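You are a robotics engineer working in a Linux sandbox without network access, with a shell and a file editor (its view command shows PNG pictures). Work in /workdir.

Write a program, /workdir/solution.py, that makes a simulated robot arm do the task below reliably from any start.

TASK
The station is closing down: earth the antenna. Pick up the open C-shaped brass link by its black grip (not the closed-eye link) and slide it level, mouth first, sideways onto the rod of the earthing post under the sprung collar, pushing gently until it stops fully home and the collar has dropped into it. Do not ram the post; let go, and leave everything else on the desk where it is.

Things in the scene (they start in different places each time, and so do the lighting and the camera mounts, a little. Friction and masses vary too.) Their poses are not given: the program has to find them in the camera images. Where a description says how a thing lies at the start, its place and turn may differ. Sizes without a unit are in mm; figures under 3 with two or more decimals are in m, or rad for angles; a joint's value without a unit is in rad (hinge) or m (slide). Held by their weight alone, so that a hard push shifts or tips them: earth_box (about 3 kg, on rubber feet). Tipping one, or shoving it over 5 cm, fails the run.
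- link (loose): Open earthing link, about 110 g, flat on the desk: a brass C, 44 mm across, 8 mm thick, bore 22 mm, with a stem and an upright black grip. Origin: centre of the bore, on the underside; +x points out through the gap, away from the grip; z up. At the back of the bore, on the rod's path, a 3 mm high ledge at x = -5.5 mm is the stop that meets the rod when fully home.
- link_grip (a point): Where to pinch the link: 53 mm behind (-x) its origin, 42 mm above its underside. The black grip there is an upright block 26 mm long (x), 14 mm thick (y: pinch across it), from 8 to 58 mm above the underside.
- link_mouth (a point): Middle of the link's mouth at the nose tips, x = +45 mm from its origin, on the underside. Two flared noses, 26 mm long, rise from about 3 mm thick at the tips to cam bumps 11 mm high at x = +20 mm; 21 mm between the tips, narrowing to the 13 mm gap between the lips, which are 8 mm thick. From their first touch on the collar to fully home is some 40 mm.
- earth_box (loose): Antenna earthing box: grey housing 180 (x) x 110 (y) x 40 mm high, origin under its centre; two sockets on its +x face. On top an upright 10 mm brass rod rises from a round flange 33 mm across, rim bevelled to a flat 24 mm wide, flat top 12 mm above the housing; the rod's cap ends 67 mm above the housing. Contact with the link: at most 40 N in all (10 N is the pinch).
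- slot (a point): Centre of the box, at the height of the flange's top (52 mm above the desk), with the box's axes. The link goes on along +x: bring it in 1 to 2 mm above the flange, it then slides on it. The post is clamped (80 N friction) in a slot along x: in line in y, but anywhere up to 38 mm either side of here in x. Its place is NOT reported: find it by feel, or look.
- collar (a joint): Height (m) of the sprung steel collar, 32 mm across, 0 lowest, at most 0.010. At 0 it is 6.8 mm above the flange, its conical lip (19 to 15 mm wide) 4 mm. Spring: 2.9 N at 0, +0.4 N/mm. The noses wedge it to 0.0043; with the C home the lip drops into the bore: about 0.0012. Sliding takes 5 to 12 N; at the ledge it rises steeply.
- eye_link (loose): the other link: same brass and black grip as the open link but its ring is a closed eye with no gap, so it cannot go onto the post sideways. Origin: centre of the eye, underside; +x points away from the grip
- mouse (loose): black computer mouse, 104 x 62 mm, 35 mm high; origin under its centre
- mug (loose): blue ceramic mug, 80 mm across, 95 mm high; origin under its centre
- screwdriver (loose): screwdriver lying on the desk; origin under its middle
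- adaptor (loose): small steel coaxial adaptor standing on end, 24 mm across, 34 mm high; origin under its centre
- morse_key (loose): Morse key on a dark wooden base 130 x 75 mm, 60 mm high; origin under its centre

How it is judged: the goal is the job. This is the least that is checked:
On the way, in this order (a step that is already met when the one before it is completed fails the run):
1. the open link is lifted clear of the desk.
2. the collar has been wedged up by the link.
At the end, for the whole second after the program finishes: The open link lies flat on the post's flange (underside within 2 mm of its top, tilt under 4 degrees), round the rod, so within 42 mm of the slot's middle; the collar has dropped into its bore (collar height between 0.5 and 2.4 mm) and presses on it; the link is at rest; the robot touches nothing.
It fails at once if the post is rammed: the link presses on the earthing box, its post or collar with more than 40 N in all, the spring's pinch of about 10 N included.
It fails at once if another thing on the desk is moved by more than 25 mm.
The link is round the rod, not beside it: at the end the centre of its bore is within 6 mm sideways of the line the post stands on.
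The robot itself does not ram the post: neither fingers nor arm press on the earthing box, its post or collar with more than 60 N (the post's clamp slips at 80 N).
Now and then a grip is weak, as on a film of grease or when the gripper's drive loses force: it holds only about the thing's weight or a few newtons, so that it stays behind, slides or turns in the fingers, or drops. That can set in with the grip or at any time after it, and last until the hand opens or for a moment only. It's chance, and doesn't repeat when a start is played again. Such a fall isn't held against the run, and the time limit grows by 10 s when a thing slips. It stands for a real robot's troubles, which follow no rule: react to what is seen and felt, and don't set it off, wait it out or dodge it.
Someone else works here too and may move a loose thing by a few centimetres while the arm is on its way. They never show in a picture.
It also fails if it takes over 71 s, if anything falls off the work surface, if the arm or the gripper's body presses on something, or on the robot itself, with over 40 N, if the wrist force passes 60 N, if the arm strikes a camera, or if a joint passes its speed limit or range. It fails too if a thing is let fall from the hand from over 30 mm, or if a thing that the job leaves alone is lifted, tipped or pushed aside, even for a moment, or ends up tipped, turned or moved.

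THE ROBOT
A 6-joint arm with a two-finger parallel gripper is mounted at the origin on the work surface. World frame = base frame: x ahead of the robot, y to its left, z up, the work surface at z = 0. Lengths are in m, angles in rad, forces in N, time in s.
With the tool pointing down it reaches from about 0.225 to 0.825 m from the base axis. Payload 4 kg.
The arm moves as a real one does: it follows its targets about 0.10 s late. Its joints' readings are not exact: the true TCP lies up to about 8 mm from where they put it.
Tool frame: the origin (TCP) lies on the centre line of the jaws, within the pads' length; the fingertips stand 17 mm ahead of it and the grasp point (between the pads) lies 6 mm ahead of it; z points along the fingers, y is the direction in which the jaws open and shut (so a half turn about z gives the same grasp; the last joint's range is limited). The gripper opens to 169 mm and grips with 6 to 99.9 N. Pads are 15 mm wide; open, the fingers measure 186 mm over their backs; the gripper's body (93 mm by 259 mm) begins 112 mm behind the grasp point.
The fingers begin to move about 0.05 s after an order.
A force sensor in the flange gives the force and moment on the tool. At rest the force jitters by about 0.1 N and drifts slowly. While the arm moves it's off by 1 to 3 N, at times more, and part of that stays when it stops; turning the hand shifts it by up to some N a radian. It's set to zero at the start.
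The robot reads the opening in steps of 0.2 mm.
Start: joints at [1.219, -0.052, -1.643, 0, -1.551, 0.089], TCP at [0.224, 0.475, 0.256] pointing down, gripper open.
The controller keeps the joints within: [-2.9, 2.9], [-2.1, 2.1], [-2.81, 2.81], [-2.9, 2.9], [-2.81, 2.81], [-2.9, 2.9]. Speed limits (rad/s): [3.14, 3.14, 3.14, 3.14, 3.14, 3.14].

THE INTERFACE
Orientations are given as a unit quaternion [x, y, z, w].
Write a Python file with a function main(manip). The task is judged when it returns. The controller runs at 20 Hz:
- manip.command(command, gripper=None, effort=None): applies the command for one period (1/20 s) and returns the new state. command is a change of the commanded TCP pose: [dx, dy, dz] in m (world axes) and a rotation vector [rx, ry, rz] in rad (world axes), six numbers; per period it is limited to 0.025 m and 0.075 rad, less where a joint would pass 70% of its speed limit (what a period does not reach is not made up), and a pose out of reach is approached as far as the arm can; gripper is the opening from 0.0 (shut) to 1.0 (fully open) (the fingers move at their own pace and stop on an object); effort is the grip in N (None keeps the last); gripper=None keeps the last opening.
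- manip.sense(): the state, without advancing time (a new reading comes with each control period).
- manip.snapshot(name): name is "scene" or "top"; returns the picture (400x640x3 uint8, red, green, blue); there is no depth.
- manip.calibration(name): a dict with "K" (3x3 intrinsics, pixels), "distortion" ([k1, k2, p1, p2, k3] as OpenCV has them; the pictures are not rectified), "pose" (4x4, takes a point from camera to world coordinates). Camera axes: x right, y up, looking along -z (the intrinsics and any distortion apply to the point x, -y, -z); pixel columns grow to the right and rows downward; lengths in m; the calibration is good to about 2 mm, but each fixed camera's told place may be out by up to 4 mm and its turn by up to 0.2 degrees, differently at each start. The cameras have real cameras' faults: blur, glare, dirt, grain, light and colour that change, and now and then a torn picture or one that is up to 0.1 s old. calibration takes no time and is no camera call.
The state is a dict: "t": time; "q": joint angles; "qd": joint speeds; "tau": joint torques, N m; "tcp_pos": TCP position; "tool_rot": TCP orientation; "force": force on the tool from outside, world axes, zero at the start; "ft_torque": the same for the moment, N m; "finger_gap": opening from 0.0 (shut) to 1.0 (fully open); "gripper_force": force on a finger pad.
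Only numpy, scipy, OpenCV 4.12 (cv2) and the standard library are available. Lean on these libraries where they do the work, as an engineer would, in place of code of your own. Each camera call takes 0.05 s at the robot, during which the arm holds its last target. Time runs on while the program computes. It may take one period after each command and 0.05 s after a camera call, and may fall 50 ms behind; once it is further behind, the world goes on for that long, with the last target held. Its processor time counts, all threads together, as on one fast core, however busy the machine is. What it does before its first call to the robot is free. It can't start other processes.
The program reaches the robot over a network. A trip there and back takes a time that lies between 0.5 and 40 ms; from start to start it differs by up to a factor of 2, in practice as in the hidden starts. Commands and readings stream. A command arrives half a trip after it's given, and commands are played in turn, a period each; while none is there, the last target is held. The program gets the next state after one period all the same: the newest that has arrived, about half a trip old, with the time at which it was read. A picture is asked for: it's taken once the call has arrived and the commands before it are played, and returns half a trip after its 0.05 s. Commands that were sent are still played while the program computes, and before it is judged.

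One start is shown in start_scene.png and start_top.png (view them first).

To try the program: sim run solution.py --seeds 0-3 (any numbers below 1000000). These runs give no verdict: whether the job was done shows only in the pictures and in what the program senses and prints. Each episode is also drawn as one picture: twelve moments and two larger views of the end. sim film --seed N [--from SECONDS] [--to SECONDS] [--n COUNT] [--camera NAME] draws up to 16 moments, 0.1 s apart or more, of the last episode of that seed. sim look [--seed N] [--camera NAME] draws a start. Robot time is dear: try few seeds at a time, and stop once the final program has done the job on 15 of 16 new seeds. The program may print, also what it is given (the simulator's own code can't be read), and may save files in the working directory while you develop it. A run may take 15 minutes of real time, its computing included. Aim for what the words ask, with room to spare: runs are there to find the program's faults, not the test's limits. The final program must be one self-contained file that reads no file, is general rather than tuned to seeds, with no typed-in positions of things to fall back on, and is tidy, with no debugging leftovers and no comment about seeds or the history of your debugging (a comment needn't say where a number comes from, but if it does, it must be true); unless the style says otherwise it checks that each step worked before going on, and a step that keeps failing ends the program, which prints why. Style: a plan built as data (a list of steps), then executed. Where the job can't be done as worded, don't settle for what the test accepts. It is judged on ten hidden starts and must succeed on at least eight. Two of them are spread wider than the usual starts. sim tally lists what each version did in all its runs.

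View /workdir/start_scene.png

View /workdir/start_top.png

```bash
cd /workdir; ls -la; sim --help; sim run --help; sim look --help; sim film --help; nproc; python3 -V
```

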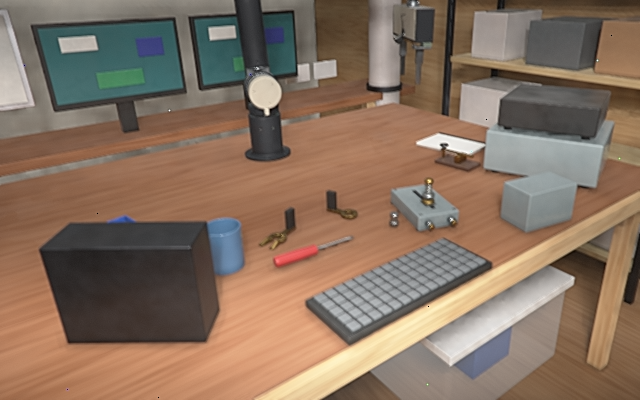

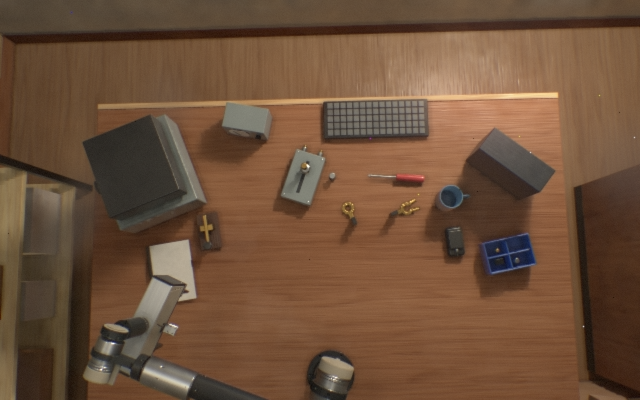

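```text
total 628
drwxr-xr-x  3 agent agent   4096 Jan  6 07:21 .
drwxr-xr-x 23 root  root    4096 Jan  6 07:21 ..
drwxr-xr-x  2 agent agent   4096 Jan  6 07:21 pics
-rw-r--r--  1 agent agent 319264 Jan  1  1970 start_scene.png
-rw-r--r--  1 agent agent 309826 Jan  1  1970 start_top.png
usage: sim [-h] {run,look,film,tally} ...

positional arguments:
  {run,look,film,tally}

options:
  -h, --help            show this help message and exit
usage: sim run [-h] [--seeds SEEDS] [--film] program

positional arguments:
  program

options:
  -h, --help     show this help message and exit
  --seeds SEEDS
  --film
usage: sim look [-h] [--seed SEED] [--camera CAMERA]

options:
  -h, --help       show this help message and exit
  --seed SEED
  --camera CAMERA
usage: sim film [-h] [--seed SEED] [--from START] [--to STOP] [--n N]
                [--camera CAMERA]

options:
  -h, --help       show this help message and exit
  --seed SEED
  --from START
  --to STOP
  --n N
  --camera CAMERA
4
Python 3.13.15
```

```bash
cd /workdir; mkdir -p d; cat > probe.py <<'E'
import numpy as np, cv2, pickle, time,os
def main(m):
    s=m.sense(); print(s)
    D={'cal':{n:m.calibration(n) for n in('scene','top')},'s':s}
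    print(D['cal'])
    for n in('scene','top'):
        D[n]=[m.snapshot(n) for i in range(8)]
    print(m.sense()['t'])
    pickle.dump(D,open('d/p_%d.pkl'%(time.time()*1000),'wb'))
E
sim run probe.py --seeds 0-1; ls d pics; sim look --seed 2; sim look --seed 2 --camera top; sim look --seed 2 --camera foo; ls pics
```

```text
seed 0: ran (2.57 s)
  peaks (forces smoothed over 0.04 s; joint_speed as a share of its limit): {'wrist_N': 0.01, 'joint_speed': 0.0}
  printed:
    {'t': 0.0, 'q': array([ 1.2186989 , -0.05252912, -1.64531078,  0.00354797, -1.54919939,
            0.08873873]), 'qd': array([ 1.95103930e-03, -6.49442182e-04, -1.71741089e-03, -4.12447705e-04,
           -1.60897877e-03,  9.29043083e-05]), 'tau': array([  1.66023594, -24.85155755,  22.09301261,  -1.33561301,
            -0.06617844,   0.09717185]), 'tcp_pos': array([0.22271265, 0.47507352, 0.25418696]), 'tool_rot': array([ 0.84461861,  0.53536549, -0.00123274, -0.0012898 ]), 'force': array([0., 0., 0.]), 'ft_torque': array([-3.22737536e-05, -4.54102024e-04,  2.74691037e-04]), 'gripper_force': 0.0, 'finger_gap': 0.9999467707594037}
    {'scene': {'K': array([[489.2,   0. , 350.7],
           [  0. , 489.2, 183.2],
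           [  0. ,   0. ,   1. ]]), 'distortion': array([0.0271, 0.    , 0.    , 0.    , 0.    ]), 'pose': array([[ 0.62909341, -0.33577323,  0.70106906,  1.46474503],
           [ 0.77732446,  0.26842348, -0.56896003, -0.76434955],
           [ 0.00285815,  0.90288713,  0.42986818,  0.61174759],
           [ 0.        ,  0.        ,  0.        ,  1.        ]])}, 'top': {'K': array([[504.22222222,   0.        , 333.5       ],
           [  0.        , 504.22222222, 211.38888889],
           [  0.        ,   0.        ,   1.        ]]), 'distortion': array([-0.0024,  0.    ,  0.    ,  0.    ,  0.    ]), 'pose': array([[-5.91442491e-03,  9.92991291e-01, -1.18039469e-01,
             3.68031496e-01],
           [-9.99982187e-01, -5.77822045e-03,  1.49608407e-03,
            -4.36390116e-02],
           [ 8.03540381e-04,  1.18046215e-01,  9.93007777e-01,
             1.78056783e+00],
           [ 0.00000000e+00,  0.00000000e+00,  0.00000000e+00,
             1.00000000e+00]])}}
    1.2583
seed 1: ran (2.4 s)
  peaks (forces smoothed over 0.04 s; joint_speed as a share of its limit): {'wrist_N': 0.01, 'joint_speed': 0.0}
  printed:
    {'t': 0.0, 'q': array([ 1.21870497, -0.05252355, -1.64531925,  0.00354193, -1.54919768,
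            0.08875479]), 'qd': array([ 0.00060429,  0.00029992, -0.00143017,  0.00031703,  0.00213859,
            0.00179219]), 'tau': array([  1.66207097, -24.86265396,  22.09720079,  -1.33435632,
            -0.05682754,   0.10166718]), 'tcp_pos': array([0.22271103, 0.47507174, 0.25417976]), 'tool_rot': array([ 0.84462126,  0.53536132, -0.00123581, -0.00128364]), 'force': array([0., 0., 0.]), 'ft_torque': array([0.0052633 , 0.00350866, 0.00198327]), 'gripper_force': 0.0, 'finger_gap': 0.9999467707594037}
    {'scene': {'K': array([[489.2,   0. , 350.7],
           [  0. , 489.2, 183.2],
           [  0. ,   0. ,   1. ]]), 'distortion': array([0.0271, 0.    , 0.    , 0.    , 0.    ]), 'pose': array([[ 0.64097183, -0.31338989,  0.70067245,  1.46708168],
           [ 0.76753783,  0.25409815, -0.58848943, -0.78860398],
           [ 0.00638706,  0.91499776,  0.40340836,  0.576847  ],
           [ 0.        ,  0.        ,  0.        ,  1.        ]])}, 'top': {'K': array([[504.22222222,   0.        , 333.5       ],
           [  0.        , 504.22222222, 211.38888889],
           [  0.        ,   0.        ,   1.        ]]), 'distortion': array([-0.0024,  0.    ,  0.    ,  0.    ,  0.    ]), 'pose': array([[-2.04598548e-02,  9.92238642e-01, -1.22653461e-01,
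             3.52110154e-01],
           [-9.99788101e-01, -2.05836524e-02,  2.57832812e-04,
            -3.41401086e-02],
           [-2.26882453e-03,  1.22632747e-01,  9.92449526e-01,
             1.80386755e+00],
           [ 0.00000000e+00,  0.00000000e+00,  0.00000000e+00,
             1.00000000e+00]])}}
    1.0917
2 run
d:
p_1799220121934.pkl
p_1799220122801.pkl

pics:
picture: /workdir/pics/look_1.png
picture: /workdir/pics/look_2.png
look_1.png
look_2.png
refused: cameras: scene, top
```

```bash
cd /workdir; sed -i '/print/d' probe.py; sim run probe.py --seeds 2-15 | grep -c ran; cat > v.py <<'E'
import pickle,glob,numpy as np,cv2
P=[pickle.load(open(f,'rb')) for f in sorted(glob.glob('d/p_*.pkl'))]
E
python3 -c "
from v import *
for n in ('top','scene'):
  for k in range(2):
    ims=[np.median(p[n],0).astype('u1')[...,::-1] for p in P[k*8:k*8+8]]
    ims.append(ims[0]*0)
    cv2.imwrite(f'pics/all_{n}{k}.png',np.vstack([np.hstack(ims[i*3:i*3+3]) for i in range(3)]))
"
```

View /workdir/pics/all_top0.png

View /workdir/pics/all_scene0.png

```text
0
Traceback (most recent call last):
  File "<string>", line 7, in <module>
    cv2.imwrite(f'pics/all_{n}{k}.png',np.vstack([np.hstack(ims[i*3:i*3+3]) for i in range(3)]))
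                                                  ~~~~~~~~~^^^^^^^^^^^^^^^^
ValueError: need at least one array to concatenate
```

```text
The path /workdir/pics/all_top0.png does not exist. Please provide a valid path.
```

```text
The path /workdir/pics/all_scene0.png does not exist. Please provide a valid path.
```

```bash
cd /workdir; cat probe.py; sim run probe.py --seeds 2-15 | tail; ls d
```

```text
import numpy as np, cv2, pickle, time,os
def main(m):
    D={'cal':{n:m.calibration(n) for n in('scene','top')},'s':s}
    for n in('scene','top'):
        D[n]=[m.snapshot(n) for i in range(8)]
    pickle.dump(D,open('d/p_%d.pkl'%(time.time()*1000),'wb'))
    NameError: name 's' is not defined. Did you mean: 'os'?
seed 15: stopped at 0.00 s: the program stopped with an error, or used up its computing time (0.0 s)
  peaks (forces smoothed over 0.04 s; joint_speed as a share of its limit): {'wrist_N': 0.0, 'joint_speed': 0.0}
  printed:
    Traceback (most recent call last):
      File "/workdir/probe.py", line 3, in main
        D={'cal':{n:m.calibration(n) for n in('scene','top')},'s':s}
                                                                  ^
    NameError: name 's' is not defined. Did you mean: 'os'?
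14 run
p_1799220121934.pkl
p_1799220122801.pkl
```

```bash
cd /workdir; sed -i "s/,'s':s//; s/range(8)/range(6)/" probe.py; sim run probe.py --seeds 2-15 | grep -c ran;python3 -c "
from v import *
for n in ('top','scene'):
  for k in range(2):
    ims=[np.median(p[n],0).astype('u1')[...,::-1] for p in P[k*8:k*8+8]]
    ims.append(ims[0]*0)
    cv2.imwrite(f'pics/all_{n}{k}.png',np.vstack([np.hstack(ims[i*3:i*3+3]) for i in range(3)]))
"
```

View /workdir/pics/all_top0.png

View /workdir/pics/all_scene0.png

```text
14
```

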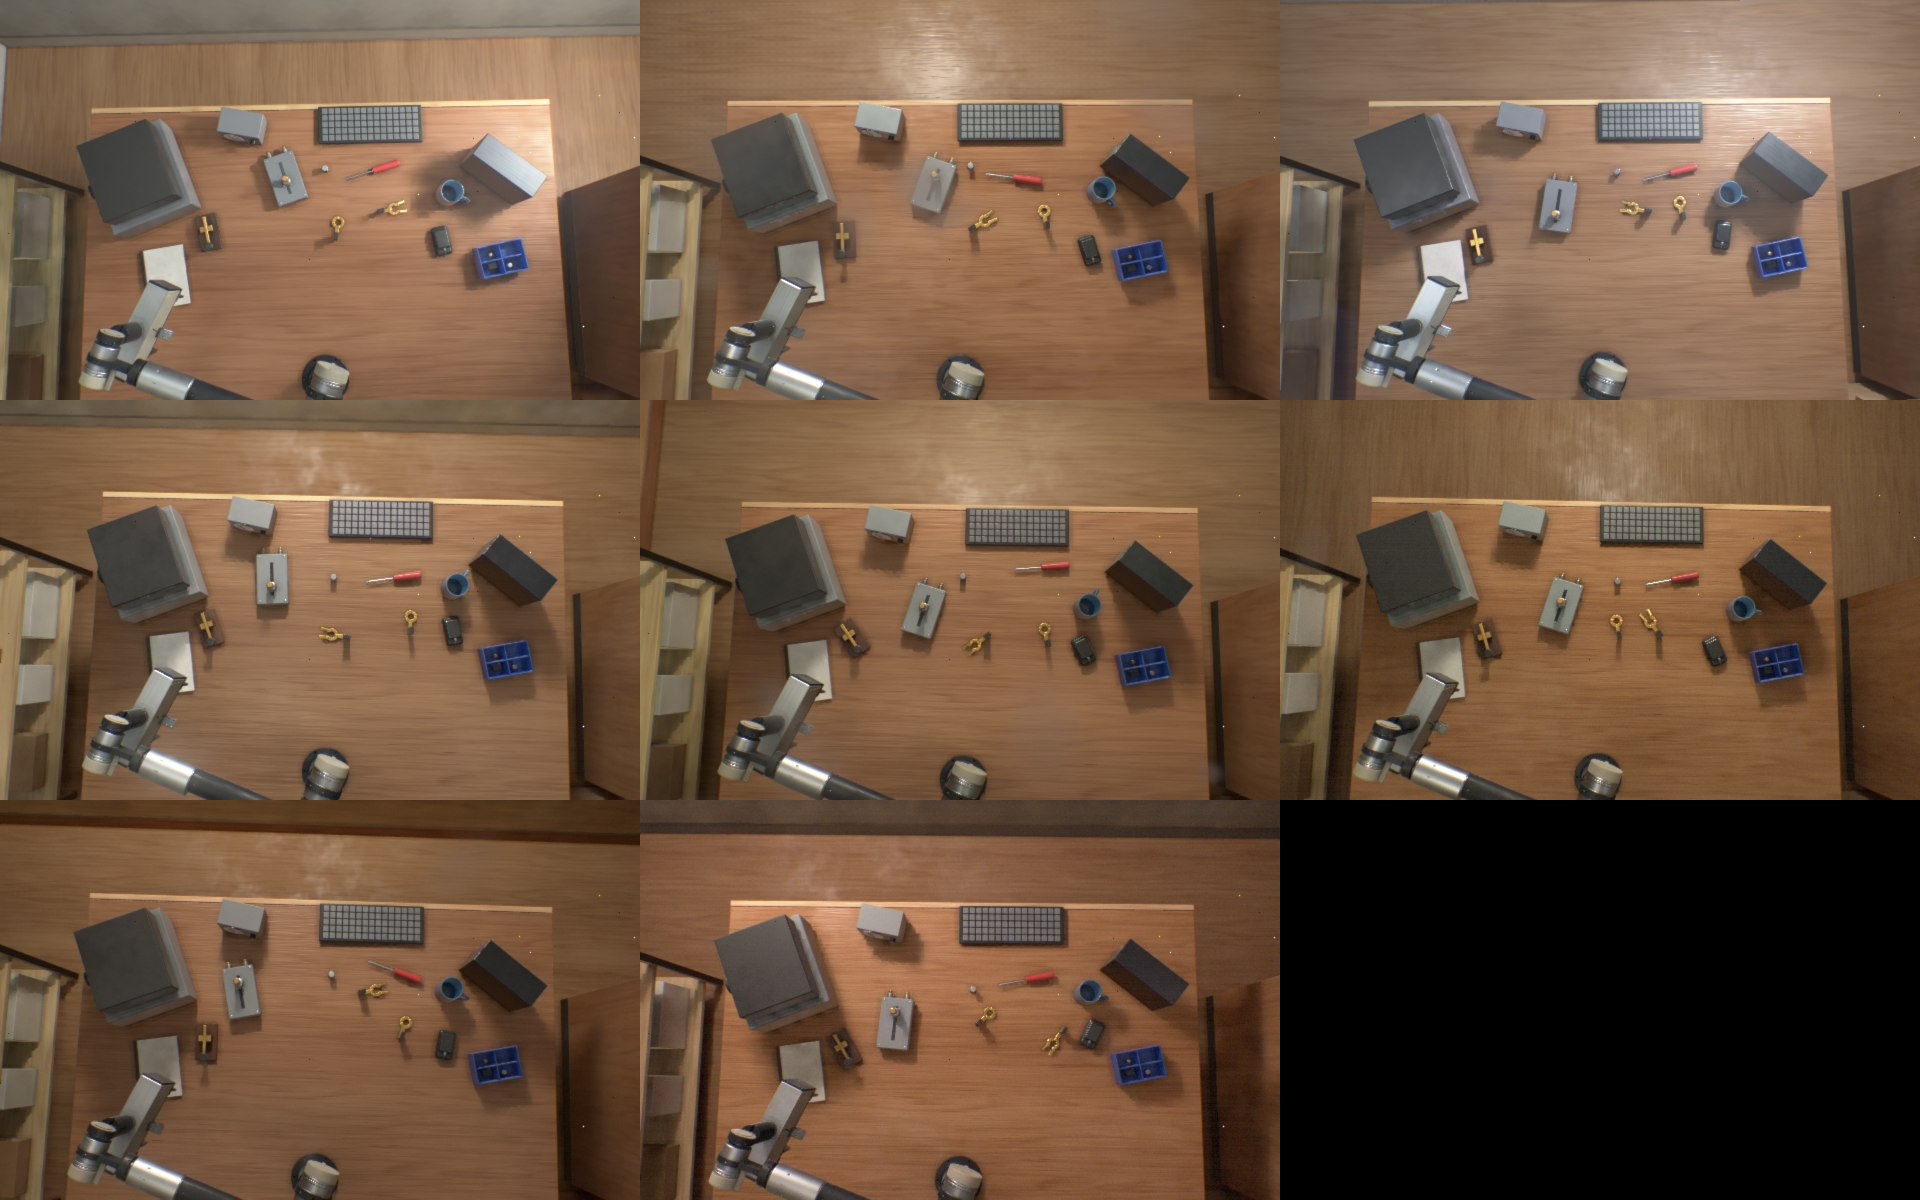

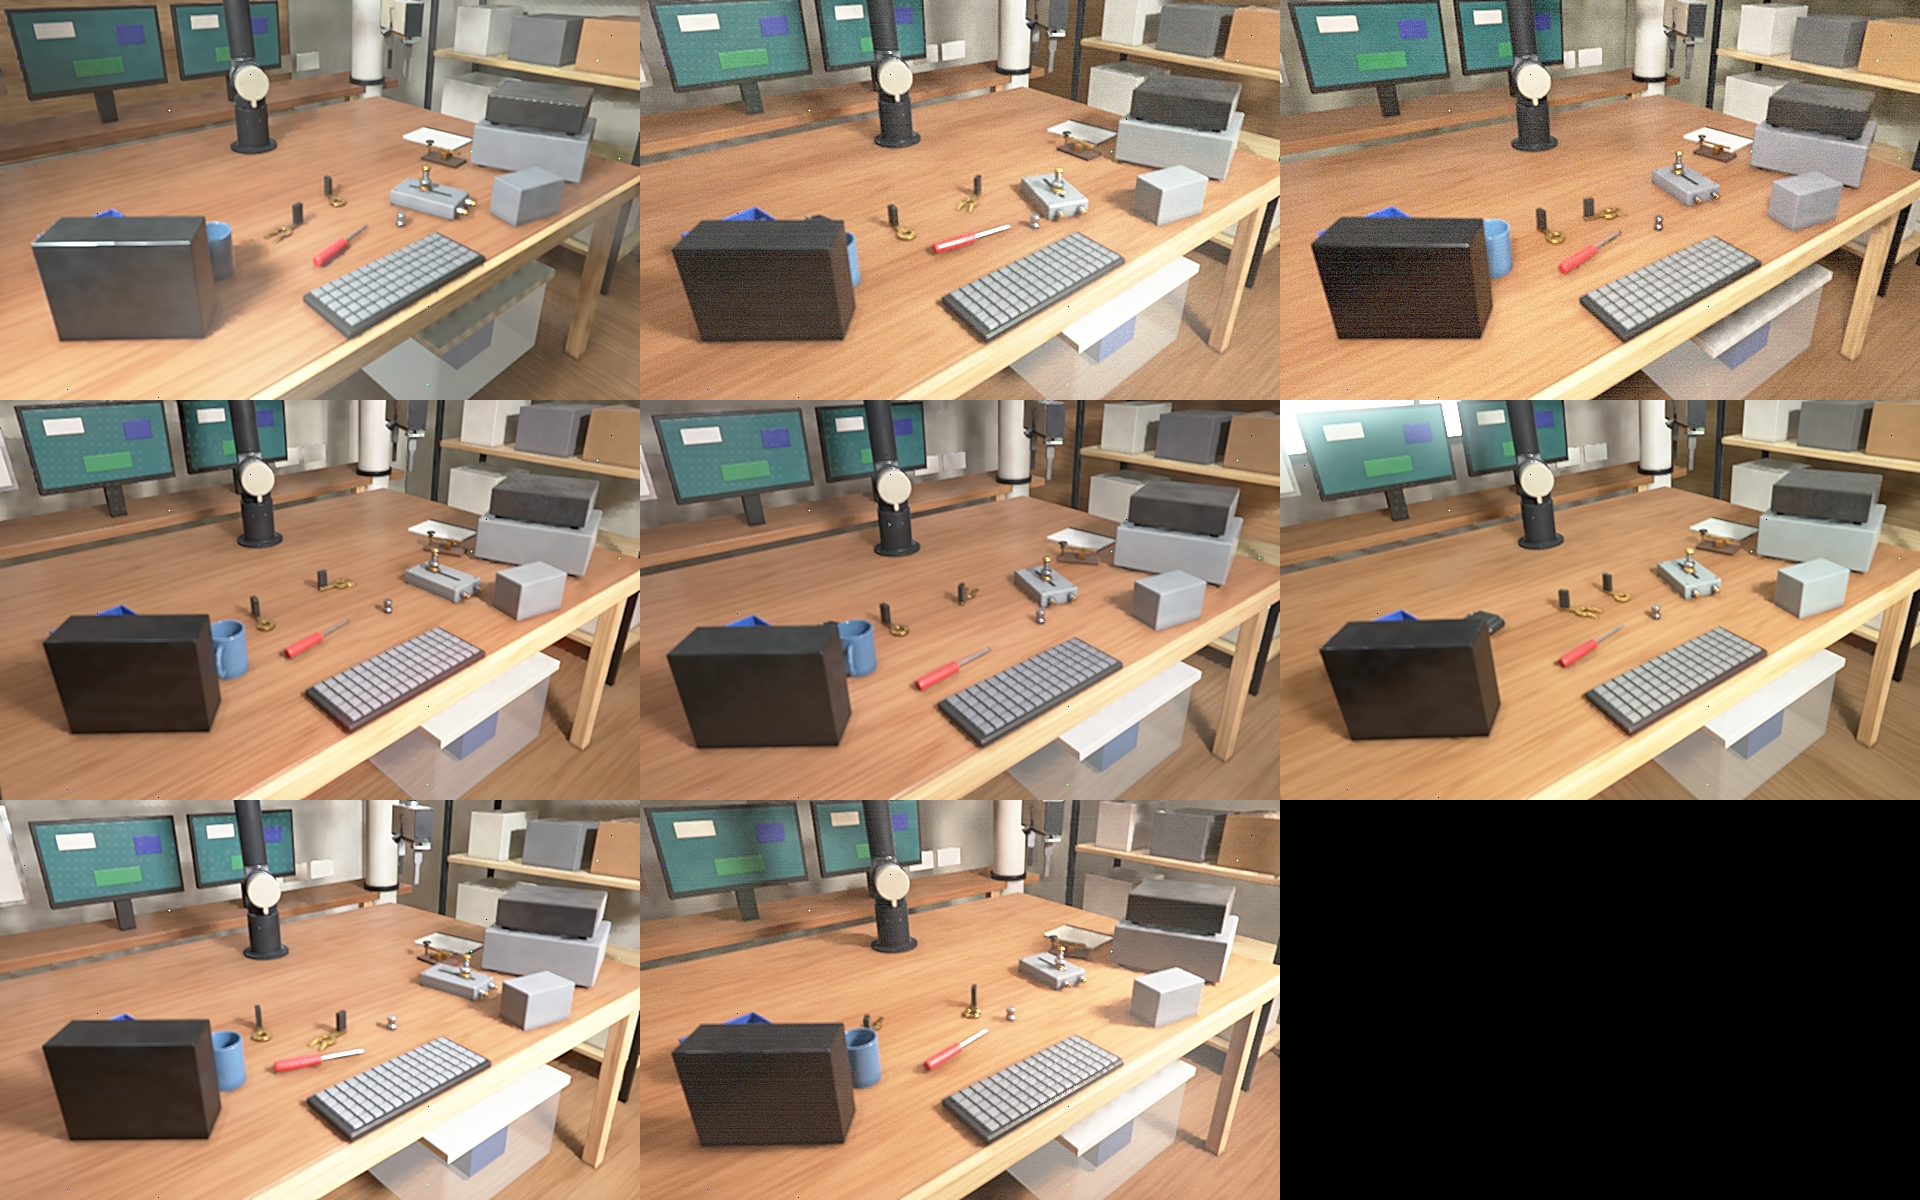

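```bash
cd /workdir; cat >> v.py <<'E'
def proj(c,X):
    X=np.asarray(X,float);T=c['pose'];p=(X-T[:3,3])@T[:3,:3]
    x=p[...,0]/-p[...,2];y=p[...,1]/p[...,2];r=x*x+y*y;d=1+c['distortion'][0]*r
    K=c['K'];return np.stack([K[0,0]*x*d+K[0,2],K[1,1]*y*d+K[1,2]],-1)
def ortho(im,c,x0,x1,y0,y1,z,res):
    X,Y=np.meshgrid(np.arange(x1,x0,-res),np.arange(y1,y0,-res),indexing='ij')
    uv=proj(c,np.stack([X,Y,X*0+z],-1)).astype('f4')
    return cv2.remap(im,uv[...,0],uv[...,1],cv2.INTER_CUBIC)
E
python3 -c "
from v import *
for k in range(2):
    ims=[ortho(np.median(p['top'],0).astype('u1')[...,::-1],p['cal']['top'],.35,.85,-.5,.45,0,.001) for p in P[k*8:k*8+8]]
    cv2.imwrite(f'pics/o{k}.png',np.vstack([np.hstack(ims[i*2:i*2+2]) for i in range(4)]))
"
```

View /workdir/pics/o0.png

View /workdir/pics/o1.png

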